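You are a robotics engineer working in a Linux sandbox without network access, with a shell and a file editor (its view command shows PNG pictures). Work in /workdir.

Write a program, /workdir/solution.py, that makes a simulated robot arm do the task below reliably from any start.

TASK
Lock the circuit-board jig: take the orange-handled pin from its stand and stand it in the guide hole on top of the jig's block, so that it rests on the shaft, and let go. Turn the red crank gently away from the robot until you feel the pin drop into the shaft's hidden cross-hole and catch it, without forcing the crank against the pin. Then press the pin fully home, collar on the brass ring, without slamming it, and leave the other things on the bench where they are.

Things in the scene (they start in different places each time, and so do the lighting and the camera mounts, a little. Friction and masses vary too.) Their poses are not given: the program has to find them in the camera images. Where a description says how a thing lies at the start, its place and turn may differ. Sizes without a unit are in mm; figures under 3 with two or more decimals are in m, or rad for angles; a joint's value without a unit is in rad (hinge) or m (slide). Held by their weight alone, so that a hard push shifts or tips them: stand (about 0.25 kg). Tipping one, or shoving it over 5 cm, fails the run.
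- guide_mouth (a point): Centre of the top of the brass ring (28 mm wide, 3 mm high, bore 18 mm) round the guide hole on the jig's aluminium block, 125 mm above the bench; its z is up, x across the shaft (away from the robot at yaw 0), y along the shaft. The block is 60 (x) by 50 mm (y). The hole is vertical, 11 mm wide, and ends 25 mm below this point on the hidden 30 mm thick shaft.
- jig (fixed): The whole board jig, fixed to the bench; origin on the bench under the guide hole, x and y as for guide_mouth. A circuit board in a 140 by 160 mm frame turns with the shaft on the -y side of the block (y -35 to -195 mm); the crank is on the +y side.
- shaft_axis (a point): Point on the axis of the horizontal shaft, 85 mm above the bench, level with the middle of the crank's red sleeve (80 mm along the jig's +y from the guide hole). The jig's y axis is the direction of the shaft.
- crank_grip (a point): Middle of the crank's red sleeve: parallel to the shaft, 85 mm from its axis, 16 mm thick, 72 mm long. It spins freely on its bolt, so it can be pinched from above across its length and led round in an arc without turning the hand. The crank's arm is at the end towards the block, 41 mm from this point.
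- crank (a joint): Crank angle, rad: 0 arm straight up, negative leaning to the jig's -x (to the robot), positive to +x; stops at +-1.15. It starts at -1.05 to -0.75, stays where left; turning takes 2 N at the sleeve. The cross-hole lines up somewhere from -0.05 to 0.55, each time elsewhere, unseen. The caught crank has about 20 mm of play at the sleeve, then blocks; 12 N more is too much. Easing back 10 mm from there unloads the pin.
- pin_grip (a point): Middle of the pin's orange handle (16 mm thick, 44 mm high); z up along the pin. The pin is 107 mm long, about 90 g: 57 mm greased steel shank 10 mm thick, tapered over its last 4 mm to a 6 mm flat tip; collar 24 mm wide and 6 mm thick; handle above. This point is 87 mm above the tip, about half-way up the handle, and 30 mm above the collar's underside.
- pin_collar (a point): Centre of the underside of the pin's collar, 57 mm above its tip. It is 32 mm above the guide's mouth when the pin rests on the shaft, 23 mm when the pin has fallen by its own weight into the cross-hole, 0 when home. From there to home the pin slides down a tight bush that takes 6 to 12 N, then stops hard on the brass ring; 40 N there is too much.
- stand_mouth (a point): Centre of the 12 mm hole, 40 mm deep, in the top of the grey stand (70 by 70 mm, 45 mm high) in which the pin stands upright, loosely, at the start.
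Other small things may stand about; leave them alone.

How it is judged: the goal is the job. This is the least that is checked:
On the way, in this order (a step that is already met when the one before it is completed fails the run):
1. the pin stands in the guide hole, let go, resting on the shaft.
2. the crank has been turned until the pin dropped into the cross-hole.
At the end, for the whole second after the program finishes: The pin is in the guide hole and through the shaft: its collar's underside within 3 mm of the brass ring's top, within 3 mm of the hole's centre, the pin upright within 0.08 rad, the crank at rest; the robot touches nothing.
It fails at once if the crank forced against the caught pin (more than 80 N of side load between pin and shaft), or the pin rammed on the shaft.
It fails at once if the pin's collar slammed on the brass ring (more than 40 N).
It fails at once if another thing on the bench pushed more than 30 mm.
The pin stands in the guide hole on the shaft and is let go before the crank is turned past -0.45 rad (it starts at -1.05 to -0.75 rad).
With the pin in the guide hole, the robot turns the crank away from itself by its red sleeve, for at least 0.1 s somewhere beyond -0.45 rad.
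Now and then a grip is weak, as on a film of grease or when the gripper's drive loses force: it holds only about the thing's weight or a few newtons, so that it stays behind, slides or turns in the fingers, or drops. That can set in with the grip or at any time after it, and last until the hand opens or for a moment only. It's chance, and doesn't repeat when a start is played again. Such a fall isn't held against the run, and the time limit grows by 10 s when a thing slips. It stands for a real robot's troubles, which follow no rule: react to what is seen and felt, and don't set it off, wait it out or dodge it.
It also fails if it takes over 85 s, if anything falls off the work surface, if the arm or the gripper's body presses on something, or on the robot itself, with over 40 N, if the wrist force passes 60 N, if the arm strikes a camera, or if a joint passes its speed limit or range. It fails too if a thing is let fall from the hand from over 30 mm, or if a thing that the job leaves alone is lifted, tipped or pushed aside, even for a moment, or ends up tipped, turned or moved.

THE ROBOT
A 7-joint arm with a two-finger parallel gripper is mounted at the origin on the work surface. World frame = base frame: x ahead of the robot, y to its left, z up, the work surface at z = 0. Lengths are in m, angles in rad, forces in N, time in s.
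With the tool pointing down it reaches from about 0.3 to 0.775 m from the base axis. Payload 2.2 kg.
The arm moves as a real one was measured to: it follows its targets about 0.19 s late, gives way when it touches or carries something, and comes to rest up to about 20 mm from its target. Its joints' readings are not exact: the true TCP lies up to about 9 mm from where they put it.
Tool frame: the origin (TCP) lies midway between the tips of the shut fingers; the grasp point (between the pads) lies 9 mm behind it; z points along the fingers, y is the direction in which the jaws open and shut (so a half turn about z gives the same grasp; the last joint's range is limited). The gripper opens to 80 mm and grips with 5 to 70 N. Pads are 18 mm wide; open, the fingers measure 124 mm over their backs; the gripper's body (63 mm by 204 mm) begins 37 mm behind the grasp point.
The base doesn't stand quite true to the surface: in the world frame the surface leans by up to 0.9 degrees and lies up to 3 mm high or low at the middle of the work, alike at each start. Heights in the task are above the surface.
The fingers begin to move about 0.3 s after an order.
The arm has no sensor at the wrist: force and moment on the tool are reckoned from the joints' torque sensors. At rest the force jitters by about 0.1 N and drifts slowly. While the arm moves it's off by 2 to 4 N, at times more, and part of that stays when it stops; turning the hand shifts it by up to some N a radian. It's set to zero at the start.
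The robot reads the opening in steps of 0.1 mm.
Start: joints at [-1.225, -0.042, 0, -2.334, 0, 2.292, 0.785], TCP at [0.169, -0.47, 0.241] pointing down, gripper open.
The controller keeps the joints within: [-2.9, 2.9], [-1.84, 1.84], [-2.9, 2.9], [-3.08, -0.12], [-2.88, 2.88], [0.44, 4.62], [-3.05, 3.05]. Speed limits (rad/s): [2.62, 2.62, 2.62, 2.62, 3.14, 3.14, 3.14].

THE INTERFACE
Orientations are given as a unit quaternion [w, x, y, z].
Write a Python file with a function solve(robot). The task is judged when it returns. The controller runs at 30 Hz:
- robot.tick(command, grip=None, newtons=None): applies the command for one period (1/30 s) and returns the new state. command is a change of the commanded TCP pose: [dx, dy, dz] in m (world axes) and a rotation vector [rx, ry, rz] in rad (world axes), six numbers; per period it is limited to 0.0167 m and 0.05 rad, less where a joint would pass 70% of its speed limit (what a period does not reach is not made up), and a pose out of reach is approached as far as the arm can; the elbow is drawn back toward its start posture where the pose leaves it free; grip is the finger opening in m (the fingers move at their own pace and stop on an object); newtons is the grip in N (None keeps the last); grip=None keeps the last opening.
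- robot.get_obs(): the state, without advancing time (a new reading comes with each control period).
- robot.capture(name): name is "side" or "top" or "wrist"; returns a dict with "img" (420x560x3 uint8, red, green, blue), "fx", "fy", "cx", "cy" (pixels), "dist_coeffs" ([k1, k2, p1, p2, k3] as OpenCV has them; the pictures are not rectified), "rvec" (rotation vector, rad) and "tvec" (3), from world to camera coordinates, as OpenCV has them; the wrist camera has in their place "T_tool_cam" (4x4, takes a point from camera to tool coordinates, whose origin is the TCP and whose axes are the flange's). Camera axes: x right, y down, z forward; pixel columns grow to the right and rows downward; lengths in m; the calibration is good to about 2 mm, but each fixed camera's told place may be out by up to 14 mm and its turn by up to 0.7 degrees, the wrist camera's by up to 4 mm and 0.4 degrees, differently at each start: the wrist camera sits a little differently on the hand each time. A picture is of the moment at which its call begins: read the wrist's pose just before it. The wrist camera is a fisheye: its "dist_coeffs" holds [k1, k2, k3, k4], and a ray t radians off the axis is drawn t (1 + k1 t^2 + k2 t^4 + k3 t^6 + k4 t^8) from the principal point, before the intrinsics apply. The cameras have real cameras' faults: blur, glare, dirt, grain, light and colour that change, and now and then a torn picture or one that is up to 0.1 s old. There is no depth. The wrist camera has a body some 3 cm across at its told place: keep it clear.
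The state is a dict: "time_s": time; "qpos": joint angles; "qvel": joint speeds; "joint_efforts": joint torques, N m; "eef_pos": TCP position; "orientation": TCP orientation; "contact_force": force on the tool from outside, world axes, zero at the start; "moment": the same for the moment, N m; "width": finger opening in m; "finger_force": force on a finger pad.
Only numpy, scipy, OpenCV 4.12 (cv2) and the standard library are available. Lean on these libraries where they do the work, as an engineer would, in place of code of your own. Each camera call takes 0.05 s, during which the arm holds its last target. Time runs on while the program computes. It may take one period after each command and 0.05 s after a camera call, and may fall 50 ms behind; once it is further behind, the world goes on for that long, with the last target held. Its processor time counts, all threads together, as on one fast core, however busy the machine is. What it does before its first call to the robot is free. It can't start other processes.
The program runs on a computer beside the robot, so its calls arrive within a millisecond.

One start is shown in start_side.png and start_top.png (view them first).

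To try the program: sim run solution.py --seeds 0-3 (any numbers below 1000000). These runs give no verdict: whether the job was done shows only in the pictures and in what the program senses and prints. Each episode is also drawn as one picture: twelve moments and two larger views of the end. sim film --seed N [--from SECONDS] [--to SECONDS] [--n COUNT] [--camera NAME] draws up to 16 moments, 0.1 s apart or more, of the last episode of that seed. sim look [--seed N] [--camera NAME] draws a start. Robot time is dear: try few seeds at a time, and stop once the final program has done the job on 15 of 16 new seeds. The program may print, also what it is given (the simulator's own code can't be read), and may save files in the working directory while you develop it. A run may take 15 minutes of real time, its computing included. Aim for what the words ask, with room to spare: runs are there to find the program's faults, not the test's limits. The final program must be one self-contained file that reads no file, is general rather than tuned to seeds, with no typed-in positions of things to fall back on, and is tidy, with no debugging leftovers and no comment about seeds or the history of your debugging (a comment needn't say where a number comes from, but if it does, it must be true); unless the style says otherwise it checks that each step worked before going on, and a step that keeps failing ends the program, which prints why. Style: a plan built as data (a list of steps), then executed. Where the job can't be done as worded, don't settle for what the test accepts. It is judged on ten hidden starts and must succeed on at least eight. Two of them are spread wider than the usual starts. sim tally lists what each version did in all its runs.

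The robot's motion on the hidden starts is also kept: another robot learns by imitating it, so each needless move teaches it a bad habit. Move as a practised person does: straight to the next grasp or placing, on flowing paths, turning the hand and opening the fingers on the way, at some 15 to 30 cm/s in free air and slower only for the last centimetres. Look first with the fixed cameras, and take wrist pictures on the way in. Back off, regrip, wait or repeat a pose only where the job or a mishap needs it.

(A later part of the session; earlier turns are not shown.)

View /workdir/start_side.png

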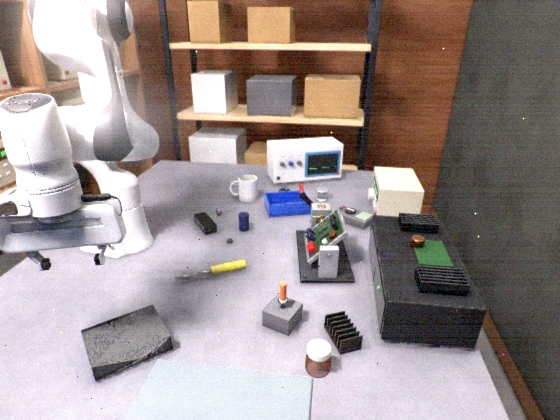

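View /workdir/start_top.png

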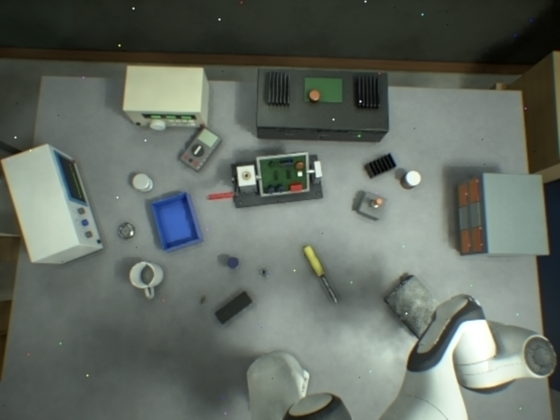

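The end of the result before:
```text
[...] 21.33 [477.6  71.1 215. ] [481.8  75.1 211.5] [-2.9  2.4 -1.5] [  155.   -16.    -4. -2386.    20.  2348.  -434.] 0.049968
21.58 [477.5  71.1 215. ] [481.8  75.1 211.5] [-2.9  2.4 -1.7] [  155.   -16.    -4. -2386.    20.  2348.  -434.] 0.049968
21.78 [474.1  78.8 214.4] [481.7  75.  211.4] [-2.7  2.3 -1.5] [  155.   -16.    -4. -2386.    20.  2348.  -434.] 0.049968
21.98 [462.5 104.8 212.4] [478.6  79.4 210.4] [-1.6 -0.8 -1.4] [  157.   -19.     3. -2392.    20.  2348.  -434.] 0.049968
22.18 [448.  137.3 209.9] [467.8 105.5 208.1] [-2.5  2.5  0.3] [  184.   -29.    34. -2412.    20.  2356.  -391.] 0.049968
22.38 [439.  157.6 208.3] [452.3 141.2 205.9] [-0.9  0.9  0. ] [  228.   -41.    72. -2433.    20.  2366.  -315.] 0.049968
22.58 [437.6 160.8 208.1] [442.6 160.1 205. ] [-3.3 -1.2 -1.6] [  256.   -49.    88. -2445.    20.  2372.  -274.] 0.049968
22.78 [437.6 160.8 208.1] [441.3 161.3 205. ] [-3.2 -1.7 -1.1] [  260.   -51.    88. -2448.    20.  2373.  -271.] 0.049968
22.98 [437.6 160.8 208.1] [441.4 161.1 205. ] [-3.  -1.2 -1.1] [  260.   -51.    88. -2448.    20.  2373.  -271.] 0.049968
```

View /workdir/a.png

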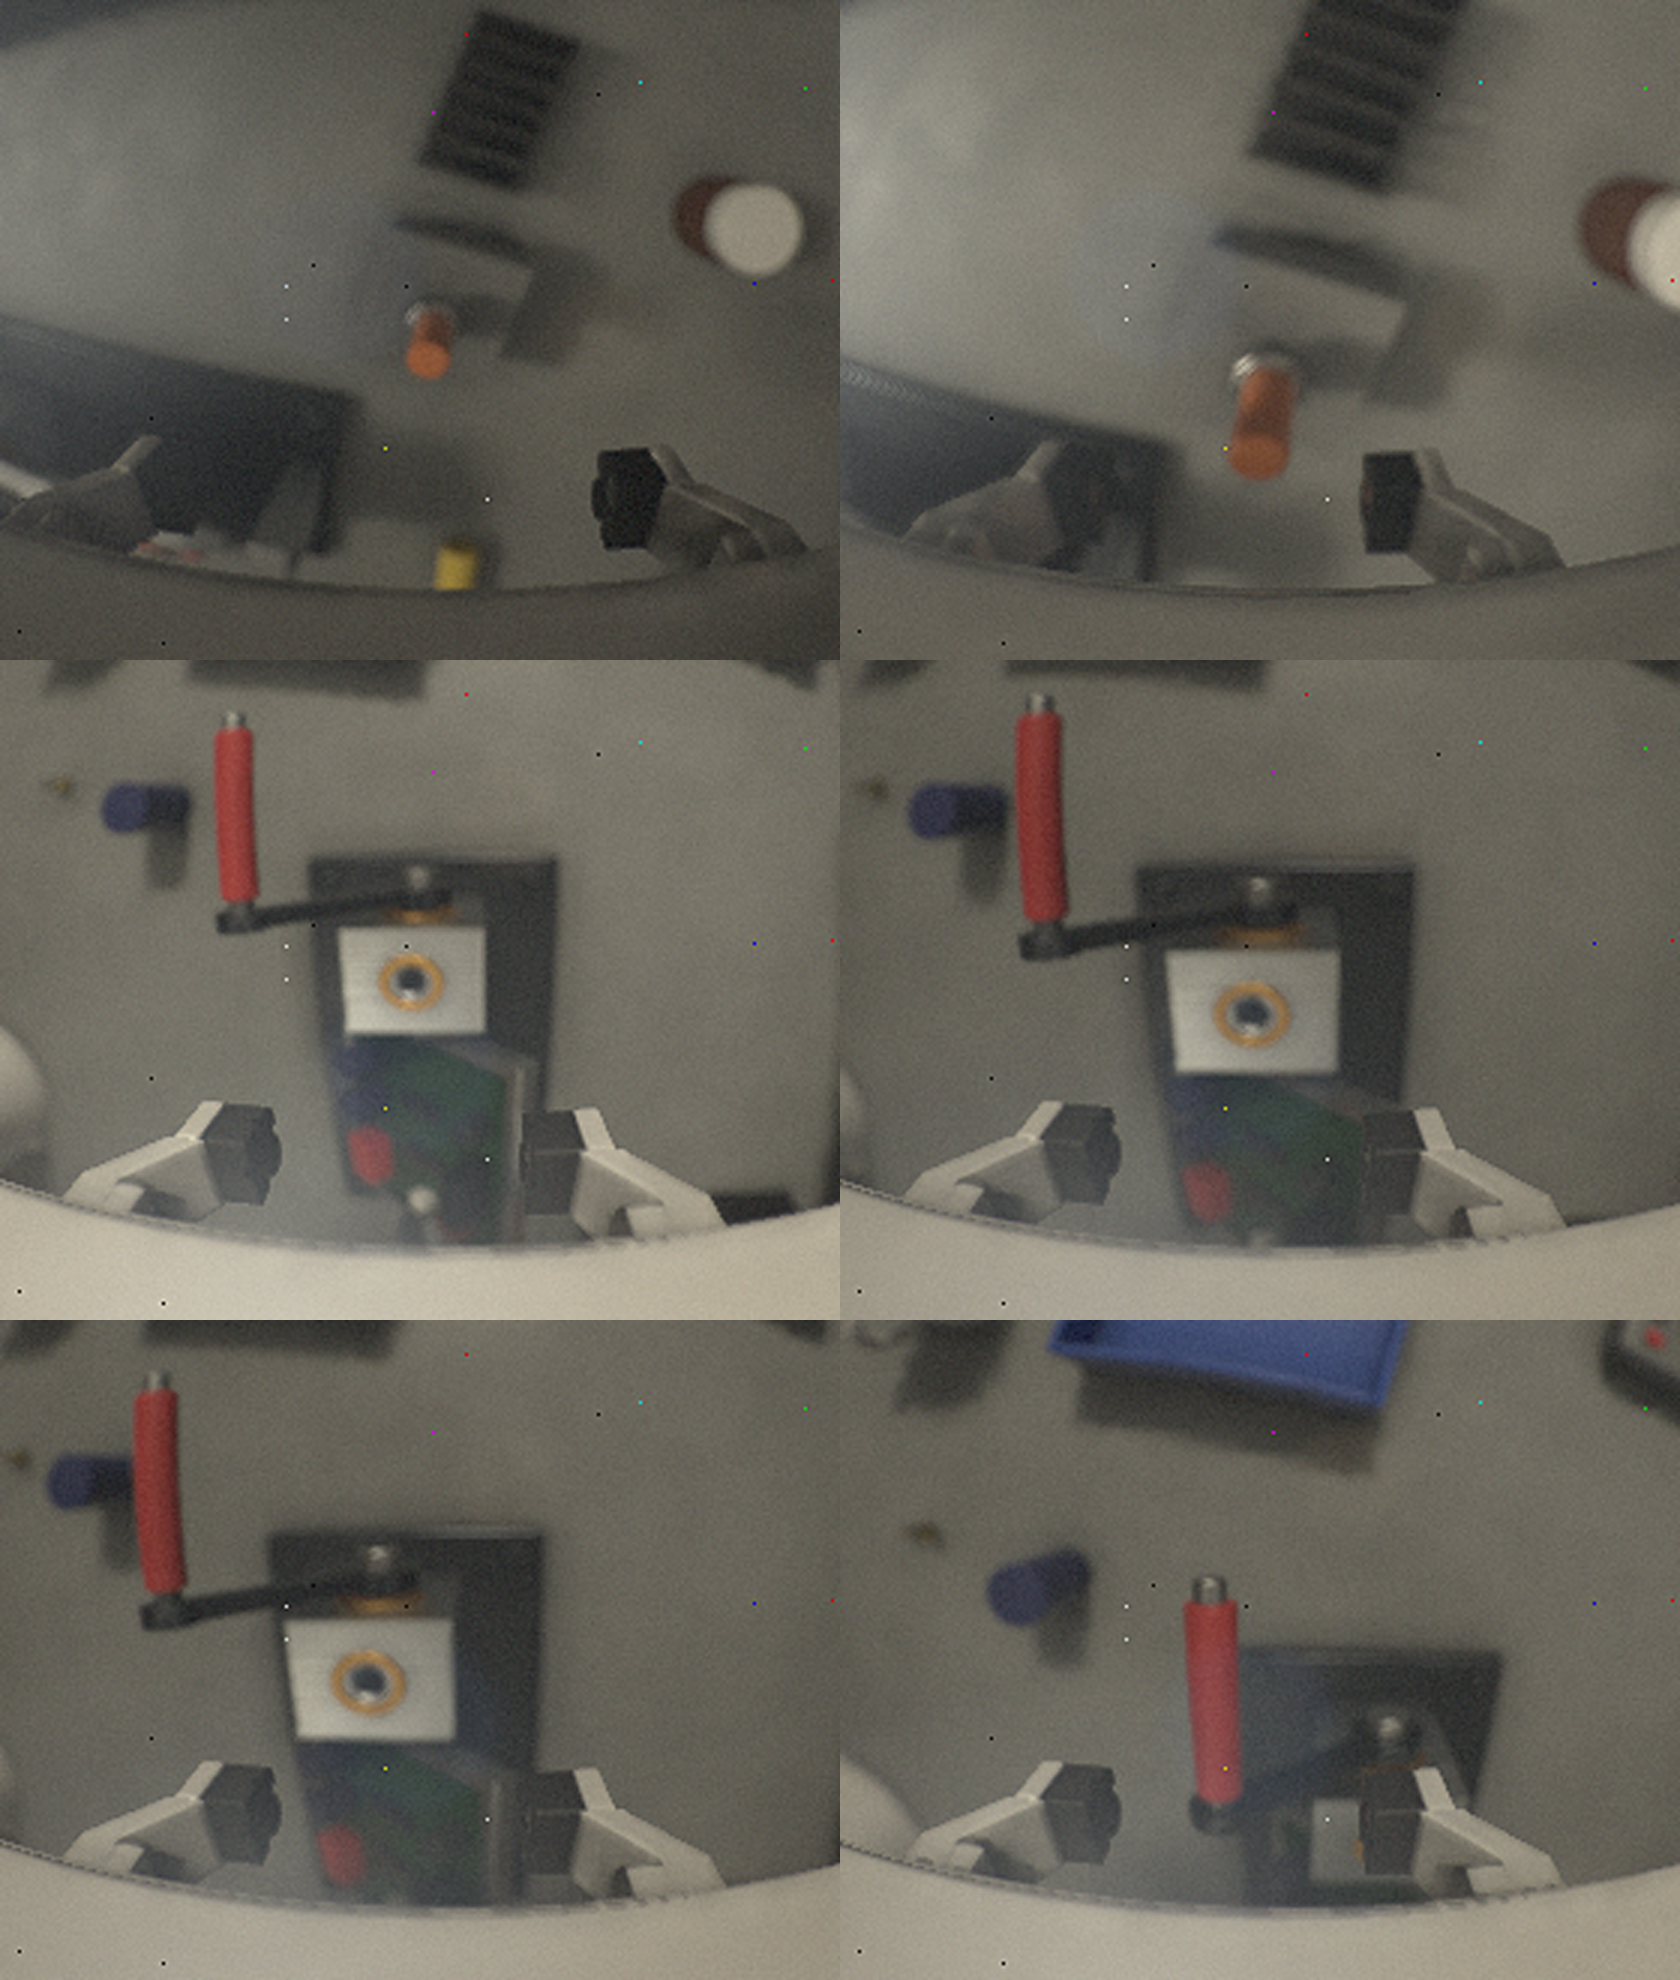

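```bash
cd /workdir; cat > p_fit.py <<'E'

# ---------------------------------------------------------------- outlines in wrist pictures
# An outline is (points, normals): points on an object's edge, and for each the outward
# direction square to both the edge and the line of sight.

def outline(eye, points, tangents, outward):
    normals = unit(np.cross(tangents, points - eye))
    return points, normals * np.sign(np.sum(normals * outward, axis=1, keepdims=True))


def joined(parts):
    return tuple(np.concatenate(column) for column in zip(*parts))


def radials(R, count):
    angles = np.linspace(0, 2 * np.pi, count, endpoint=False)
    return np.outer(np.cos(angles), R[:, 0]) + np.outer(np.sin(angles), R[:, 1])


def cylinder_outline(eye, centre, R, radius, low, high):
    """Silhouette of a cylinder along R's z axis, from `low` to `high` past the centre."""
    axis, parts = R[:, 2], []
    for height, cap in ((low, -axis), (high, axis)):
        out = radials(R, 28)
        rim = centre + height * axis + radius * out
        on_edge = ((eye - rim) @ cap > 0) != (np.sum((eye - rim) * out, axis=1) > 0)
        out = out[on_edge]
        parts.append(outline(eye, rim[on_edge], np.cross(axis, out), out + cap))
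    to_eye = eye - centre - axis * ((eye - centre) @ axis)
    cos = min(radius / np.linalg.norm(to_eye), 1)
    for side in (-1, 1):
        out = cos * unit(to_eye) + side * np.sqrt(1 - cos ** 2) * np.cross(axis, unit(to_eye))
        line = centre + np.outer(np.linspace(low, high, 14)[1:-1], axis) + radius * out
        parts.append(outline(eye, line, axis, out))
    return joined(parts)


def brightness(img):
    return img.mean(-1) / (np.percentile(img, 90) + 10)


def yellowness(img):
    return (img[..., 0] - img[..., 2]) / (np.percentile(img, 90) + 10)


def handle_edges(eye, grip, R):
    return [(orangeness, *cylinder_outline(eye, grip, R, HANDLE_R, HANDLE_H - GRIP_H, PIN_H - GRIP_H))]


def sleeve_edges(eye, middle, R):
    return [(redness, *cylinder_outline(eye, middle, R[:, [2, 0, 1]], SLEEVE_R, -SLEEVE_HALF, SLEEVE_HALF))]


def block_edges(eye, mouth, R):
    top, sides = mouth + (BLOCK_Z - MOUTH_Z) * R[:, 2], []
    for a, b in ((0, 1), (1, 0)):
        along = np.outer(np.linspace(-0.85, 0.85, 12) * BLOCK_HALF[b], R[:, b])
        for out in (R[:, a], -R[:, a]):
            sides.append(outline(eye, top + BLOCK_HALF[a] * out + along, R[:, b], out))
    ring = cylinder_outline(eye, mouth, R, RING_R, BLOCK_Z - MOUTH_Z, 0)
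    return [(brightness, *joined(sides)), (yellowness, ring[0][:28], ring[1][:28])]


def find_edges(view, feature, points, normals, reach):
    """How far along each normal the feature falls off most steeply, and by how much."""
    step = 0.4 * np.linalg.norm(points.mean(0) - view.eye) / view.K[0, 0]
    count = int(reach / step) + 6
    offsets = np.arange(-count, count + 1) * step
    uv, ahead = view.project(np.stack([points, points + step * normals]))
    profile = feature(view.at_pixels(uv[:, None] + (ahead - uv)[:, None] * (offsets / step)[:, None]))
    fall = np.maximum(-ndimage.gaussian_filter1d(profile, 2.0, order=1, mode="nearest"), 0)
    at = 5 + np.argmax((fall * (1 - 0.5 * (offsets / offsets[-1]) ** 2))[:, 5:-5], axis=1)
    window = at[:, None] + np.arange(-5, 6)
    near = np.take_along_axis(fall, window, 1)
    weights = np.maximum(near - 0.5 * near.max(1, keepdims=True), 1e-9)
    return np.average(offsets[window], axis=1, weights=weights), near.sum(1)


def fit_pose(view, model, centre, R, shift_sd, turn_sd, hidden, reaches=(0.005, 0.0025, 0.0012)):
    """Move a model onto the picture's edges. Returns its pose and the share of edges found."""
    prior = np.diag(0.001 / np.r_[np.broadcast_to(shift_sd, 3), turn_sd])
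    moved, share = np.zeros(6), 0.0
    for reach in reaches:
        rows = []
        for feature, points, normals in model(view.eye, centre, R):
            gap, contrast = find_edges(view, feature, points, normals, reach)
            seen = ~hidden(view, points)
            trust = np.clip(contrast / (np.percentile(contrast, 70) + 1e-6), 0, 1) * (contrast > 0.04)
            rows.append((np.c_[normals, np.cross(points - centre, normals)][seen], gap[seen], trust[seen]))
        A, gap, trust = joined(rows)
        if len(gap) < 15:
            return centre, R, 0.0
        step = np.zeros(6)
        for scale in np.geomspace(reach, 0.0006, 5):
            w = trust / np.hypot(1, (gap - A @ step) / scale)
            step = np.linalg.lstsq(np.r_[A * w[:, None], prior], np.r_[gap * w, -prior @ moved], rcond=None)[0]
        centre, R = centre + step[:3], Rotation.from_rotvec(step[3:]).as_matrix() @ R
        moved += step
        pixel = np.linalg.norm(centre - view.eye) / view.K[0, 0]
        share = np.mean((abs(gap - A @ step) < 1.3 * pixel) & (trust > 0.2))
    return centre, R, share


def coarse_match(view, model, centre, R, reach, hidden):
    """Slide a model's edges over the picture; returns the level shift of the best match."""
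    pixel = view.project(centre + np.array([[0, 0, 0], [0.001, 0, 0], [0, 0.001, 0]]))
    per_metre = (pixel[1:] - pixel[0]) / 0.001
    shifts = level_grid(0, reach, reach, 0.002).reshape(-1, 3)
    score = np.zeros(len(shifts))
    for feature, points, normals in model(view.eye, centre, R):
        seen = ~hidden(view, points)
        if seen.sum() > 10:
            inner, outer = (view.project(points[seen] + side * normals[seen])[::2] for side in (-0.0025, 0.0025))
            uv = np.r_[inner, outer] + (shifts[:, :2] @ per_metre)[:, None]
            inside, outside = np.hsplit(feature(view.at_pixels(uv)), 2)
            score += np.clip(inside - outside, -0.3, 0.3).mean(1)
    return shifts[np.argmax(score)]

E
cat > t2.py <<'E'
exec(open('p_head.py').read()+open('p_fit.py').read())
import pickle,time
L,V,j,P=pickle.load(open('d/ex.pkl','rb')); j=Jig(j['mouth'],j['yaw'],j['crank'])
hid=lambda v,p:np.zeros(len(p),bool)
for i,(o,c) in enumerate(V):
    v=View(c,(Rotation.from_quat(o['orientation'],scalar_first=True).as_matrix(),o['eef_pos']))
    for m,c0,R in ([(handle_edges,P,np.eye(3))] if i<3 else [(block_edges,j.mouth,about_z(j.yaw)),(sleeve_edges,j.sleeve(j.crank),about_z(j.yaw))]):
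        t=time.time();s=coarse_match(v,m,c0,R,.03,hid);t1=time.time()
        c1,R1,sh=fit_pose(v,m,c0+s,R,.03,[1e-4,1e-4,.1],hid)
        print(i,m.__name__,(v.eye*1e3).round(),s.round(3),(c1*1e3).round(1),Rotation.from_matrix(R1).as_rotvec().round(3)[2],round(sh,2),round(t1-t,3),round(time.time()-t1,3))
E
python3 t2.py
```

```text
0 handle_edges [ 639. -253.  300.] [-0.014 -0.004  0.   ] [ 557.2 -245.    90. ] -0.0 1.0 0.003 0.009
1 handle_edges [ 640. -254.  227.] [-0.014 -0.004  0.   ] [ 555.  -243.6   88.8] -0.0 0.98 0.002 0.003
2 handle_edges [ 644. -256.  349.] [-0.016 -0.006  0.   ] [ 557.3 -245.7   90.5] 0.0 0.98 0.002 0.003
3 block_edges [511. 134. 343.] [-0.008 -0.01   0.   ] [470.5  60.3 123.8] -0.2 0.97 0.004 0.005
3 sleeve_edges [511. 134. 343.] [-0.01  -0.008  0.   ] [423.5 153.3 137.9] -0.207 0.98 0.001 0.003
4 block_edges [506. 133. 306.] [-0.008 -0.008  0.   ] [470.1  60.9 122.8] -0.207 0.87 0.004 0.004
4 sleeve_edges [506. 133. 306.] [-0.01  -0.008  0.   ] [423.3 154.1 138.9] -0.204 0.98 0.001 0.003
5 block_edges [520. 133. 306.] [-0.008 -0.01   0.   ] [469.7  60.2 122.5] -0.201 0.86 0.004 0.005
5 sleeve_edges [520. 133. 306.] [-0.01  -0.008  0.   ] [422.3 154.1 138.9] -0.204 0.9 0.001 0.003
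6 block_edges [511. 134. 303.] [-0.008 -0.008  0.   ] [470.2  60.9 123.6] -0.206 0.91 0.004 0.004
6 sleeve_edges [511. 134. 303.] [-0.01  -0.008  0.   ] [422.7 154.3 139. ] -0.209 0.92 0.001 0.003
7 block_edges [507. 152. 303.] [-0.006 -0.008  0.   ] [470.4  60.7 123.2] -0.211 0.96 0.004 0.004
7 sleeve_edges [507. 152. 303.] [-0.01  -0.008  0.   ] [424.1 153.8 140.3] -0.199 0.94 0.001 0.003
8 block_edges [511. 137. 303.] [-0.008 -0.008  0.   ] [470.2  60.9 123.8] -0.206 0.91 0.004 0.004
8 sleeve_edges [511. 137. 303.] [-0.01  -0.008  0.   ] [422.8 154.2 139.3] -0.202 0.94 0.001 0.003
9 block_edges [469. 225. 295.] [-0.006 -0.01   0.   ] [472.1  67.9 132. ] -0.203 0.49 0.004 0.005
9 sleeve_edges [469. 225. 295.] [-0.01  -0.006  0.   ] [425.3 151.3 139.7] -0.202 0.98 0.002 0.003
```

```bash
cd /workdir; cat > p_arm.py <<'E'

class Track:
    """A still point, triangulated from wrist sightings; near, recent, unblurred ones count most."""

    def __init__(self, guess, height_sd=0.006):
        self.point, self.height, self.height_sd = guess, guess[2], height_sd
        self.sightings = []

    def add(self, view, point):
        self.sightings = self.sightings[-19:] + [(view.eye, point, view.speed)]
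        eyes, points, speeds = map(np.array, zip(*self.sightings))
        rays, ranges = unit(points - eyes), np.linalg.norm(points - eyes, axis=1)
        across_sd = 0.002 * ranges + 0.01 * speeds + 0.005 * np.linalg.norm(eyes - view.eye, axis=1)
        along_sd = 0.015 * ranges * np.sqrt(len(rays)) + across_sd

        def misses(p):
            along = np.sum((p - points) * rays, axis=1)
            across = (p - points - along[:, None] * rays) / across_sd[:, None]
            return np.r_[across.ravel(), along / along_sd, (p[2] - self.height) / self.height_sd]

        self.point = least_squares(misses, np.median(points[-5:], axis=0), loss="cauchy",
                                   f_scale=1.5, x_scale=0.001, max_nfev=8).x


# ---------------------------------------------------------------- the arm

def hand_down(yaw):
    """Tool orientation with the fingers down and the camera's side towards `yaw`."""
    return about_z(yaw) @ np.diag([1.0, -1.0, -1.0])


def turn_between(R_from, R_to):
    return Rotation.from_matrix(R_to @ R_from.T).as_rotvec()


def limited(v, size):
    return v * min(1, size / max(np.linalg.norm(v), 1e-12))


def ease(x):
    x = np.clip(x, 0, 1)
    return x * x * (3 - 2 * x)


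class Arm:
    """Leads the TCP, trimming out what friction and load keep it from its aim."""

    LAG = 0.19
    FREE, HELD, LEVEL = np.eye(3), np.zeros((3, 3)), np.diag([1.0, 1.0, 0.0])

    def __init__(self, robot):
        self.robot = robot
        self.forces = []
        self.read(robot.get_obs())
        self.aim, self.yaw = self.pos.copy(), np.arctan2(self.R[1, 0], self.R[0, 0])
        self.lean = np.zeros(3)                   # rotation vector, tool axes, from straight down
        self.sent, self.sent_R = self.pos.copy(), self.R
        self.trim = np.zeros(6)
        self.past = []
        self.opening, self.newtons = None, None
        self.dt = DT

    def read(self, state):
        self.time, self.pos, self.width = state["time_s"], np.array(state["eef_pos"]), state["width"]
        self.R = Rotation.from_quat(state["orientation"], scalar_first=True).as_matrix()
        self.forces = self.forces[-11:] + [np.array(state["contact_force"])]
        self.force = np.mean(self.forces[-3:], axis=0)

    def steady_force(self):
        return np.mean(self.forces, axis=0)

    def velocity(self, periods=3):
        then = self.past[-periods:][0]
        return (self.pos - then[1]) / (self.time - then[0])

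    def fingers(self, opening, newtons=None):
        self.opening, self.newtons = opening, newtons

    def step(self, aim=None, trimmed=FREE):
        """One period. The position is trimmed only in the directions `trimmed` projects onto."""
        self.aim = self.aim if aim is None else aim
        began = self.past[-1][0] if self.past else self.time - DT
        self.dt = np.clip(self.time - began, DT, 3 * DT)
        self.past = self.past[-19:] + [(self.time, self.pos, np.r_[self.aim, self.yaw, self.lean])]
        times, _, aims = map(np.array, zip(*self.past))
        due = np.array([np.interp(self.time - self.LAG * np.array([0.4, 1, 1.6]), times, a).mean() for a in aims.T])
        due_R = hand_down(due[3]) @ Rotation.from_rotvec(due[4:]).as_matrix()
        self.trim[:3] += 4 * self.dt * limited(trimmed @ (due[:3] - self.pos), 0.005)
        if trimmed is self.FREE:
            self.trim[3:] += 3 * self.dt * np.clip(turn_between(self.R, due_R), -0.02, 0.02)
        self.trim = np.r_[limited(self.trim[:3], 0.025), limited(self.trim[3:], 0.07)]
        want_R = (Rotation.from_rotvec(self.trim[3:]).as_matrix() @ hand_down(self.yaw)
                  @ Rotation.from_rotvec(self.lean).as_matrix())
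        shift = limited(self.aim + self.trim[:3] - self.sent, 0.016)
        turn = limited(turn_between(self.sent_R, want_R), 0.049)
        self.sent, self.sent_R = self.sent + shift, Rotation.from_rotvec(turn).as_matrix() @ self.sent_R
        self.read(self.robot.tick(np.r_[shift, turn], self.opening, self.newtons))
        LOG.append((STEP[0], self.aim.copy(), self.sent.copy(), self.robot.get_obs()))  #DBG

    def wait(self, seconds, until=lambda: False, trimmed=HELD):
        end = self.time + seconds
        while self.time < end and not until():
            self.step(trimmed=trimmed)
        return until()

    def look(self):
        state = self.robot.get_obs()
        R = Rotation.from_quat(state["orientation"], scalar_first=True).as_matrix()
        shot = self.robot.capture("wrist")
        view = View(shot, (R, np.array(state["eef_pos"])))
        view.speed = np.linalg.norm(self.velocity()) + 0.07 * abs(state["qvel"][6])
        SHOTS.append((STEP[0], state, shot, view.speed, []))  #DBG
        return view

    def glide(self, way, yaw=None, lean=(0, 0, 0), speed=0.28, end_speed=0.03, watch=None, turn_span=(0, 0.85)):
        """Follow a smooth curve guided by the points `way()`, which may shift as `watch` sees more.

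        `watch(progress)` is called a few times a second. The hand turns over `turn_span` of the way.
        """
        start, from_yaw, from_lean = self.aim, self.yaw, self.lean
        yaw = from_yaw if yaw is None else yaw
        guides = np.array([start, *way()])
        degree = min(2, len(guides) - 1)
        knots = np.r_[[0] * degree, np.linspace(0, 1, len(guides) - degree + 1), [1] * degree]
        blend = BSpline(knots, np.eye(len(guides)), degree)
        u = np.linspace(0, 1, 120)
        chords = np.diff(blend(u) @ guides, axis=0)
        ds = np.linalg.norm(chords, axis=1) + 1e-7
        s = np.r_[0, np.cumsum(ds)]
        middle = s[1:] - ds / 2
        turned = ease((s / s[-1] - turn_span[0]) / (turn_span[1] - turn_span[0]))
        angle = np.hypot(yaw - from_yaw, np.linalg.norm(lean - from_lean))
        bend = np.linalg.norm(np.gradient(unit(chords), axis=0), axis=1) / ds
        pace = np.min([np.full_like(ds, speed), np.sqrt(1.4 * middle), end_speed + 2.5 * (s[-1] - middle),
                       np.sqrt(0.9 / (bend + 1e-6)), 1.35 * ds / (angle * np.diff(turned) + 1e-9)], axis=0)
        times = np.r_[0, np.cumsum(ds / ndimage.uniform_filter1d(pace, 7))]
        rest, clock, next_look = self.steady_force(), 0.0, self.time
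        while clock < times[-1]:
            clock += DT
            guides[1:] += 0.2 * (np.array(way()) - guides[1:])
            share = np.interp(clock, times, turned)
            self.yaw, self.lean = from_yaw + share * (yaw - from_yaw), from_lean + share * (lean - from_lean)
            self.step(blend(np.interp(clock, times, u)) @ guides)
            if np.linalg.norm(self.force - rest) > 14:
                self.aim = self.pos - 0.01 * unit(self.aim - self.pos)
                self.wait(0.4)
                raise StepFailed("the hand met something on its way")
            if watch and self.time >= next_look:
                watch(np.interp(clock, times, s) / s[-1])
                next_look = self.time + 0.3

E
cat > p_job.py <<'E'

# ---------------------------------------------------------------- the job

class Job:
    def __init__(self, robot):
        self.robot, self.arm = robot, Arm(robot)
        self.held = None

    def hidden(self, view, points):
        R, p = view.tool
        eye, local = (view.eye - p) @ R, (points - p) @ R
        rays = (local - eye) / np.maximum(local[:, 2:] - eye[2], 1e-3)
        hide = rays[:, 0] < -1.08
        for z in (-0.018, -0.009, 0.0):
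            x, y, _ = (eye + rays * (z - eye[2])).T
            hide |= (local[:, 2] > z - 0.004) & (abs(x) < 0.013) & (abs(y) > self.arm.width / 2 - 0.004)
        return hide

    def hidden_too(self, view, points):
        hide = self.hidden(view, points)
        if self.held is not None:
            R, p = view.tool
            for height in np.arange(0, PIN_H, 0.006):
                on_pin = p + R @ (self.held + (GRIP_H - height) * UP)
                miss = np.linalg.norm(np.cross(unit(points - view.eye), on_pin - view.eye), axis=1)
                hide |= miss < 0.002 + (SHANK_R if height < COLLAR_H else COLLAR_R)
        return hide

    def sight(self, view, model, guess, R, reach, turn_sd=1e-4):
        if unit(guess - view.eye) @ view.R[:, 2] < 0.65 or np.linalg.norm(guess - view.eye) > 0.36:
            return None
        if np.mean([self.hidden(view, part[1]).mean() for part in model(view.eye, guess, R)]) > 0.35:
            return None
        start = guess + coarse_match(view, model, guess, R, reach, self.hidden_too)
        point, R, share = fit_pose(view, model, start, R, 0.02, [1e-4, 1e-4, turn_sd], self.hidden_too)
        SHOTS[-1][-1].append((model.__name__, point, R, share))  #DBG
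        return (point, R) if share > 0.6 else None

    def sight_pin(self, view):
        seen = self.sight(view, handle_edges, self.pin.point, np.eye(3), 0.035)
        if seen:
            self.pin.add(view, seen[0])

    def sight_jig(self, view, block=True):
        jig = self.jig
        seen = block and self.sight(view, block_edges, jig.mouth, about_z(jig.yaw), 0.03, 0.1)
        if seen:
            self.mouth.add(view, seen[0])
            self.yaws.append(np.arctan2(seen[1][1, 0], seen[1][0, 0]))
            jig.mouth, jig.yaw = self.mouth.point, np.median(self.yaws)
        seen = self.sight(view, sleeve_edges, jig.sleeve(jig.crank), about_z(jig.yaw), 0.03, 0.1)
        if seen and self.yaws:
            angles = np.arange(-1.15, 1.15, 0.004)
            offsets = np.array([jig.sleeve(0)])
            x, _, z = jig.local(seen[0]) + (MOUTH_Z - AXIS_Z) * UP
            self.cranks.append(np.arctan2(x, z))
            jig.crank = np.median(self.cranks[-5:])

    def survey(self):
        def still(name):
            shots = [self.robot.capture(name) for _ in range(3)]
            return View(dict(shots[0], img=np.median([shot["img"] for shot in shots], axis=0)))
        top, side = still("top"), View(self.robot.capture("side"))
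        self.jig = find_jig(top)
        self.pin = Track(find_pin(top, side, self.jig)[0])
        self.mouth, self.yaws, self.cranks = Track(self.jig.mouth), [], []

    def take_pin(self):
        arm = self.arm
        arm.fingers(0.05)
        def way():
            goal = self.pin.point - PAD_BACK * UP
            return [goal + 0.16 * UP, goal + 0.06 * UP, goal]
        arm.glide(way, self.jig.yaw + np.pi / 2, watch=lambda p: p > 0.5 and self.sight_pin(arm.look()), turn_span=(0, .8))
        arm.fingers(0.0, 40)
        arm.wait(0.5, trimmed=arm.FREE)
        arm.wait(1.5, lambda: arm.width < 0.018)
        arm.wait(0.15)
        self.held = (self.pin.point - arm.pos) @ arm.R
        print("held", self.held.round(4), arm.width, self.pin.point.round(4))
        arm.look()

    def carry(self):
        arm = self.arm
        start = arm.aim
        def way():
            goal = self.jig.mouth + (GRIP_H + 0.010) * UP - hand_down(arm.yaw) @ self.held
            high = goal[2] + 0.045
            return [start + 0.09 * UP, np.r_[start[:2], high], np.r_[goal[:2], high], goal]
        arm.glide(way, watch=lambda p: self.sight_jig(arm.look()))
        for i in range(3):
            arm.aim = way()[-1]
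            arm.wait(0.25, trimmed=arm.FREE)
            self.sight_jig(arm.look())
            print("hover", (arm.pos - way()[-1]).round(4), self.jig.mouth.round(4), self.jig.crank)

    def insert(self):
        arm = self.arm
        rest = arm.steady_force()
        z0 = arm.pos[2]
        while arm.force[2] - rest[2] < 5 and arm.aim[2] > z0 - 0.055:
            arm.step(arm.aim - 0.03 * DT * UP, arm.FREE if arm.pos[2] > z0 - 0.01 else arm.HELD)
        print("inserted", z0 - arm.pos[2] - 0.01, arm.force - rest)
        arm.aim = np.r_[arm.aim[:2], arm.pos[2]]
        self.seat = arm.pos + arm.R @ self.held
        arm.look()
        if z0 - arm.pos[2] < 0.027:
            raise StepFailed("stuck")
        arm.fingers(0.045)
        arm.wait(1.5, lambda: arm.width > 0.03)

    def take_crank(self):
        arm, jig = self.arm, self.jig
        start = arm.aim
        def way():
            goal = jig.sleeve(jig.crank) - PAD_BACK * UP
            return [start + about_z(jig.yaw) @ [0, 0.05, 0.005], np.r_[goal[:2], start[2] + 0.01], goal + 0.025 * UP, goal]
        arm.glide(way, jig.yaw + np.pi / 2, watch=lambda p: self.sight_jig(arm.look(), False))
        self.held = None
        arm.fingers(0.0, 20)
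        arm.wait(0.45, trimmed=arm.FREE)
        arm.wait(1.5, lambda: arm.width < 0.018)
        arm.wait(0.15)
        print("crank", jig.crank, arm.width, arm.force)

    def turn(self):
        arm, jig = self.arm, self.jig
        offset = arm.pos - jig.sleeve(jig.crank)
        angle = jig.crank
        pushes = []
        while angle < 0.9:
            x, _, z = jig.local(arm.pos - offset) + (MOUTH_Z - AXIS_Z) * UP
            now = np.arctan2(x, z)
            tangent = about_z(jig.yaw) @ [np.cos(now), 0, -np.sin(now)]
            pushes.append(-arm.force @ tangent)
            if now > -0.15 and pushes[-1] - np.median(pushes[-40:-8]) > 4:
                break
            angle += np.interp(angle, [-0.3, -0.05], [0.06, 0.025]) * DT / CRANK_R
            arm.step(jig.sleeve(angle) + offset, arm.HELD)
        print("caught", now, angle, pushes[-1])
        for i in range(25):
            angle = now - min(i / 12, 1) * 0.01 / CRANK_R
            arm.step(jig.sleeve(angle) + offset, np.outer(tangent, tangent))
        arm.fingers(0.04)
        arm.wait(1.5, lambda: arm.width > 0.028)

    def press(self):
        arm = self.arm
        start = arm.aim
        goal = self.seat + 0.028 * UP
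        def watch(p):
            if p > 0.1: arm.fingers(0.0, 20)
            arm.look()
        arm.glide(lambda: [np.r_[start[:2], goal[2] + 0.015], goal + 0.015 * UP, goal], watch=watch)
        rest = arm.steady_force()
        while arm.force[2] - rest[2] < 20 and arm.aim[2] > goal[2] - 0.09:
            arm.step(arm.aim - 0.025 * DT * UP, arm.LEVEL if arm.force[2] - rest[2] > 3 else arm.FREE)
        print("pressed", arm.pos - self.seat, arm.force - rest)
        arm.look()
        arm.aim = arm.pos.copy(); arm.wait(0.4)
        arm.glide(lambda: [goal + 0.02 * UP], watch=lambda p: arm.look())


def solve(robot):
    job = Job(robot)
    try:
        for n in "survey take_pin carry insert take_crank turn press".split():
            STEP[0] = n
            getattr(job, n)()
    finally:
        dump(job)
E
cat > p_dbg.py <<'E'
LOG, SHOTS, STEP = [], [], [""]
def dump(job):
    import pickle
    pickle.dump((LOG, SHOTS, job.jig.__dict__ if job.jig else None), open("d/run.pkl", "wb"))
E
cat > go.sh <<'E'
cat p_head.py p_fit.py p_arm.py p_job.py p_dbg.py $EXTRA > dev.py
for s in "$@"; do sim run dev.py --seeds $s | grep -v '^1 run\|printed:'; mv d/run.pkl d/run$s.pkl; done
E
cat > lg.py <<'E'
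import pickle,sys,numpy as np
from scipy.spatial.transform import Rotation as Ro
np.set_printoptions(suppress=True,linewidth=200)
L,S,j=pickle.load(open(f'd/run{sys.argv[1]}.pkl','rb'))
for n,a,s,o in [l for l in L if any(l[0].startswith(k) for k in sys.argv[3:])][::int(sys.argv[2])]:
    R=Ro.from_quat(o['orientation'],scalar_first=True).as_matrix()
    print(n[:6],'%.2f'%o['time_s'],(o['eef_pos']*1e3).round(1),'aim',((a-o['eef_pos'])*1e3).round(1),'tr',((s-a)*1e3).round(0),'F',o['contact_force'].round(1),(R[:2,2]*1e3).round(),'w%.1f f%.0f'%(o['width']*1e3,o['finger_force']))
E
cat > sh.py <<'E'
exec(open('p_head.py').read()+open('p_fit.py').read())
import pickle,sys
np.set_printoptions(suppress=True,linewidth=200)
L,S,j=pickle.load(open(f'd/run{sys.argv[1]}.pkl','rb'))
idx=[int(a) for a in sys.argv[2:]]
I=[]
for i,(n,o,c,sp,fits) in enumerate(S):
    v=View(c,(Rotation.from_quat(o['orientation'],scalar_first=True).as_matrix(),o['eef_pos']))
    if not idx: print(i,n,'%.2f v%.2f'%(o['time_s'],sp),(o['eef_pos']*1e3).round(),*[f'| {m[:5]} {(p*1e3).round(1)} {s:.2f}' for m,p,R,s in fits])
    if i in idx:
        k=4;im=cv2.resize(c['img'][170:320,190:330,::-1],None,fx=k,fy=k,interpolation=cv2.INTER_CUBIC)
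        im=np.clip(im*(230/np.percentile(im,99)),0,255).astype('u1')
        for m,p,R,s in fits:
            for f,pts,nn in globals()[m](v.eye,p,R):
                for u in (v.project(pts)-[190,170]+.5)*k: cv2.circle(im,(int(u[0]),int(u[1])),1,(0,255,0),-1)
        cv2.putText(im,f'{i} {n}',(5,20),0,.7,(0,255,255),2);I.append(im)
if idx:
    while len(I)%3:I.append(0*I[0])
    cv2.imwrite('a.png',np.vstack([np.hstack(I[i:i+3]) for i in range(0,len(I),3)]))
E
bash go.sh 2; python3 sh.py 2
```

```text
seed 2: ran (25.12 s, 0.46 s of it while the program computed)
  peaks (forces smoothed over 0.04 s; joint_speed as a share of its limit): {'wrist_N': 22.67, 'joint_speed': 0.37}
    cands [(0.269, [0.573, -0.24]), (0.055, [0.591, -0.342]), (0.037, [0.309, -0.234])]
    held [-0.0007  0.0011 -0.0093] 0.01512 [ 0.5617 -0.2471  0.0943]
    hover [-0.0027  0.0005 -0.0052] [0.4704 0.0618 0.125 ] -0.8966472979098989
    hover [ 0.0002  0.0003 -0.0033] [0.4704 0.0617 0.1248] -0.8850257119014309
    hover [ 0.0031  0.0011 -0.0004] [0.4705 0.0617 0.1248] -0.8850257119014309
    inserted 0.025949912078501954 [-0.62139784  0.29640959  5.61821683]
    crank -0.8735274734287071 0.015408 [-5.06688579 -0.76672474  1.99547371]
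    caught 0.48113635877271965 0.617814991802194 10.048383504367498
    pressed [ 0.00324875 -0.00075084 -0.00712391] [ 1.27188256 -4.25009589 20.51411096]
seed 2 drawn, picture: /workdir/pics/film_24_2.png
0 take_pin 2.17 v0.26 [ 400. -332.  238.] | handl [ 562.5 -240.8   87.3] 0.92
1 take_pin 2.49 v0.21 [ 446. -312.  229.] | handl [ 562.1 -243.8   90.3] 0.94
2 take_pin 2.81 v0.23 [ 488. -287.  223.] | handl [ 561.9 -246.    94.3] 0.98
3 take_pin 3.12 v0.22 [ 547. -248.  214.] | handl [ 562.8 -246.5   97.7] 1.00
4 take_pin 3.44 v0.19 [ 568. -240.  170.] | handl [ 561.6 -248.7   91.3] 1.00
5 take_pin 3.76 v0.14 [ 567. -251.  114.] | handl [ 560.9 -248.6   91.1] 0.98
6 take_pin 4.08 v0.04 [ 565. -248.   93.] | handl [ 561.1 -248.5   92.5] 0.96
7 take_pin 5.09 v0.00 [ 561. -246.   85.]
8 carry 5.17 v0.00 [ 561. -246.   85.]
9 carry 5.49 v0.05 [ 563. -247.   89.]
10 carry 5.81 v0.26 [ 567. -250.  147.]
11 carry 6.12 v0.21 [ 565. -247.  231.]
12 carry 6.44 v0.26 [ 558. -197.  256.]
13 carry 6.76 v0.29 [ 533. -113.  261.] | block [468.3  60.7 126.1] 0.91
14 carry 7.08 v0.24 [504. -42. 260.] | block [469.8  60.4 132.3] 0.76
15 carry 7.39 v0.19 [477.  15. 251.] | block [469.8  62.  124.3] 0.92 | sleev [421.5 156.7 134.1] 0.96
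16 carry 7.71 v0.08 [466.  47. 239.] | block [470.5  61.6 124.1] 0.99 | sleev [422.9 154.2 136.3] 0.90
17 carry 8.03 v0.06 [465.  60. 226.] | block [470.4  61.3 123.8] 1.00 | sleev [423.7 154.  138.3] 0.96
18 carry 8.41 v0.03 [467.  63. 207.] | block [470.3  61.3 123.3] 0.94 | sleev [423.1 154.4 138.2] 0.92
19 carry 8.66 v0.02 [470.  63. 209.] | block [470.2  61.2 123.3] 0.92 | sleev [423.1 154.3 138.3] 0.92
20 carry 8.91 v0.01 [473.  64. 212.] | block [470.4  61.1 123.5] 0.92 | sleev [422.9 154.3 137.7] 0.90
21 insert 10.43 v0.01 [469.  63. 176.]
22 take_crank 11.01 v0.00 [469.  62. 176.] | sleev [422.3 155.  139.3] 0.87
23 take_crank 11.32 v0.09 [468.  72. 176.] | sleev [422.7 155.  139.9] 0.83
24 take_crank 11.64 v0.23 [460. 127. 179.] | sleev [420.5 153.9 131.3] 1.00
25 take_crank 11.96 v0.11 [431. 162. 175.] | sleev [425.3 150.5 138.5] 0.65
26 take_crank 12.28 v0.07 [419. 155. 156.] | sleev [425.4 151.7 138.2] 0.73
27 press 18.32 v0.02 [523. 137. 149.]
28 press 18.64 v0.06 [523. 138. 159.]
29 press 18.96 v0.22 [516. 129. 214.]
30 press 19.27 v0.17 [495.  89. 240.]
31 press 19.59 v0.08 [472.  66. 229.]
32 press 22.41 v0.00 [474.  61. 178.]
33 press 22.86 v0.00 [473.  61. 179.]
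34 press 23.18 v0.05 [466.  62. 179.]
35 press 23.49 v0.10 [463.  64. 205.]
```

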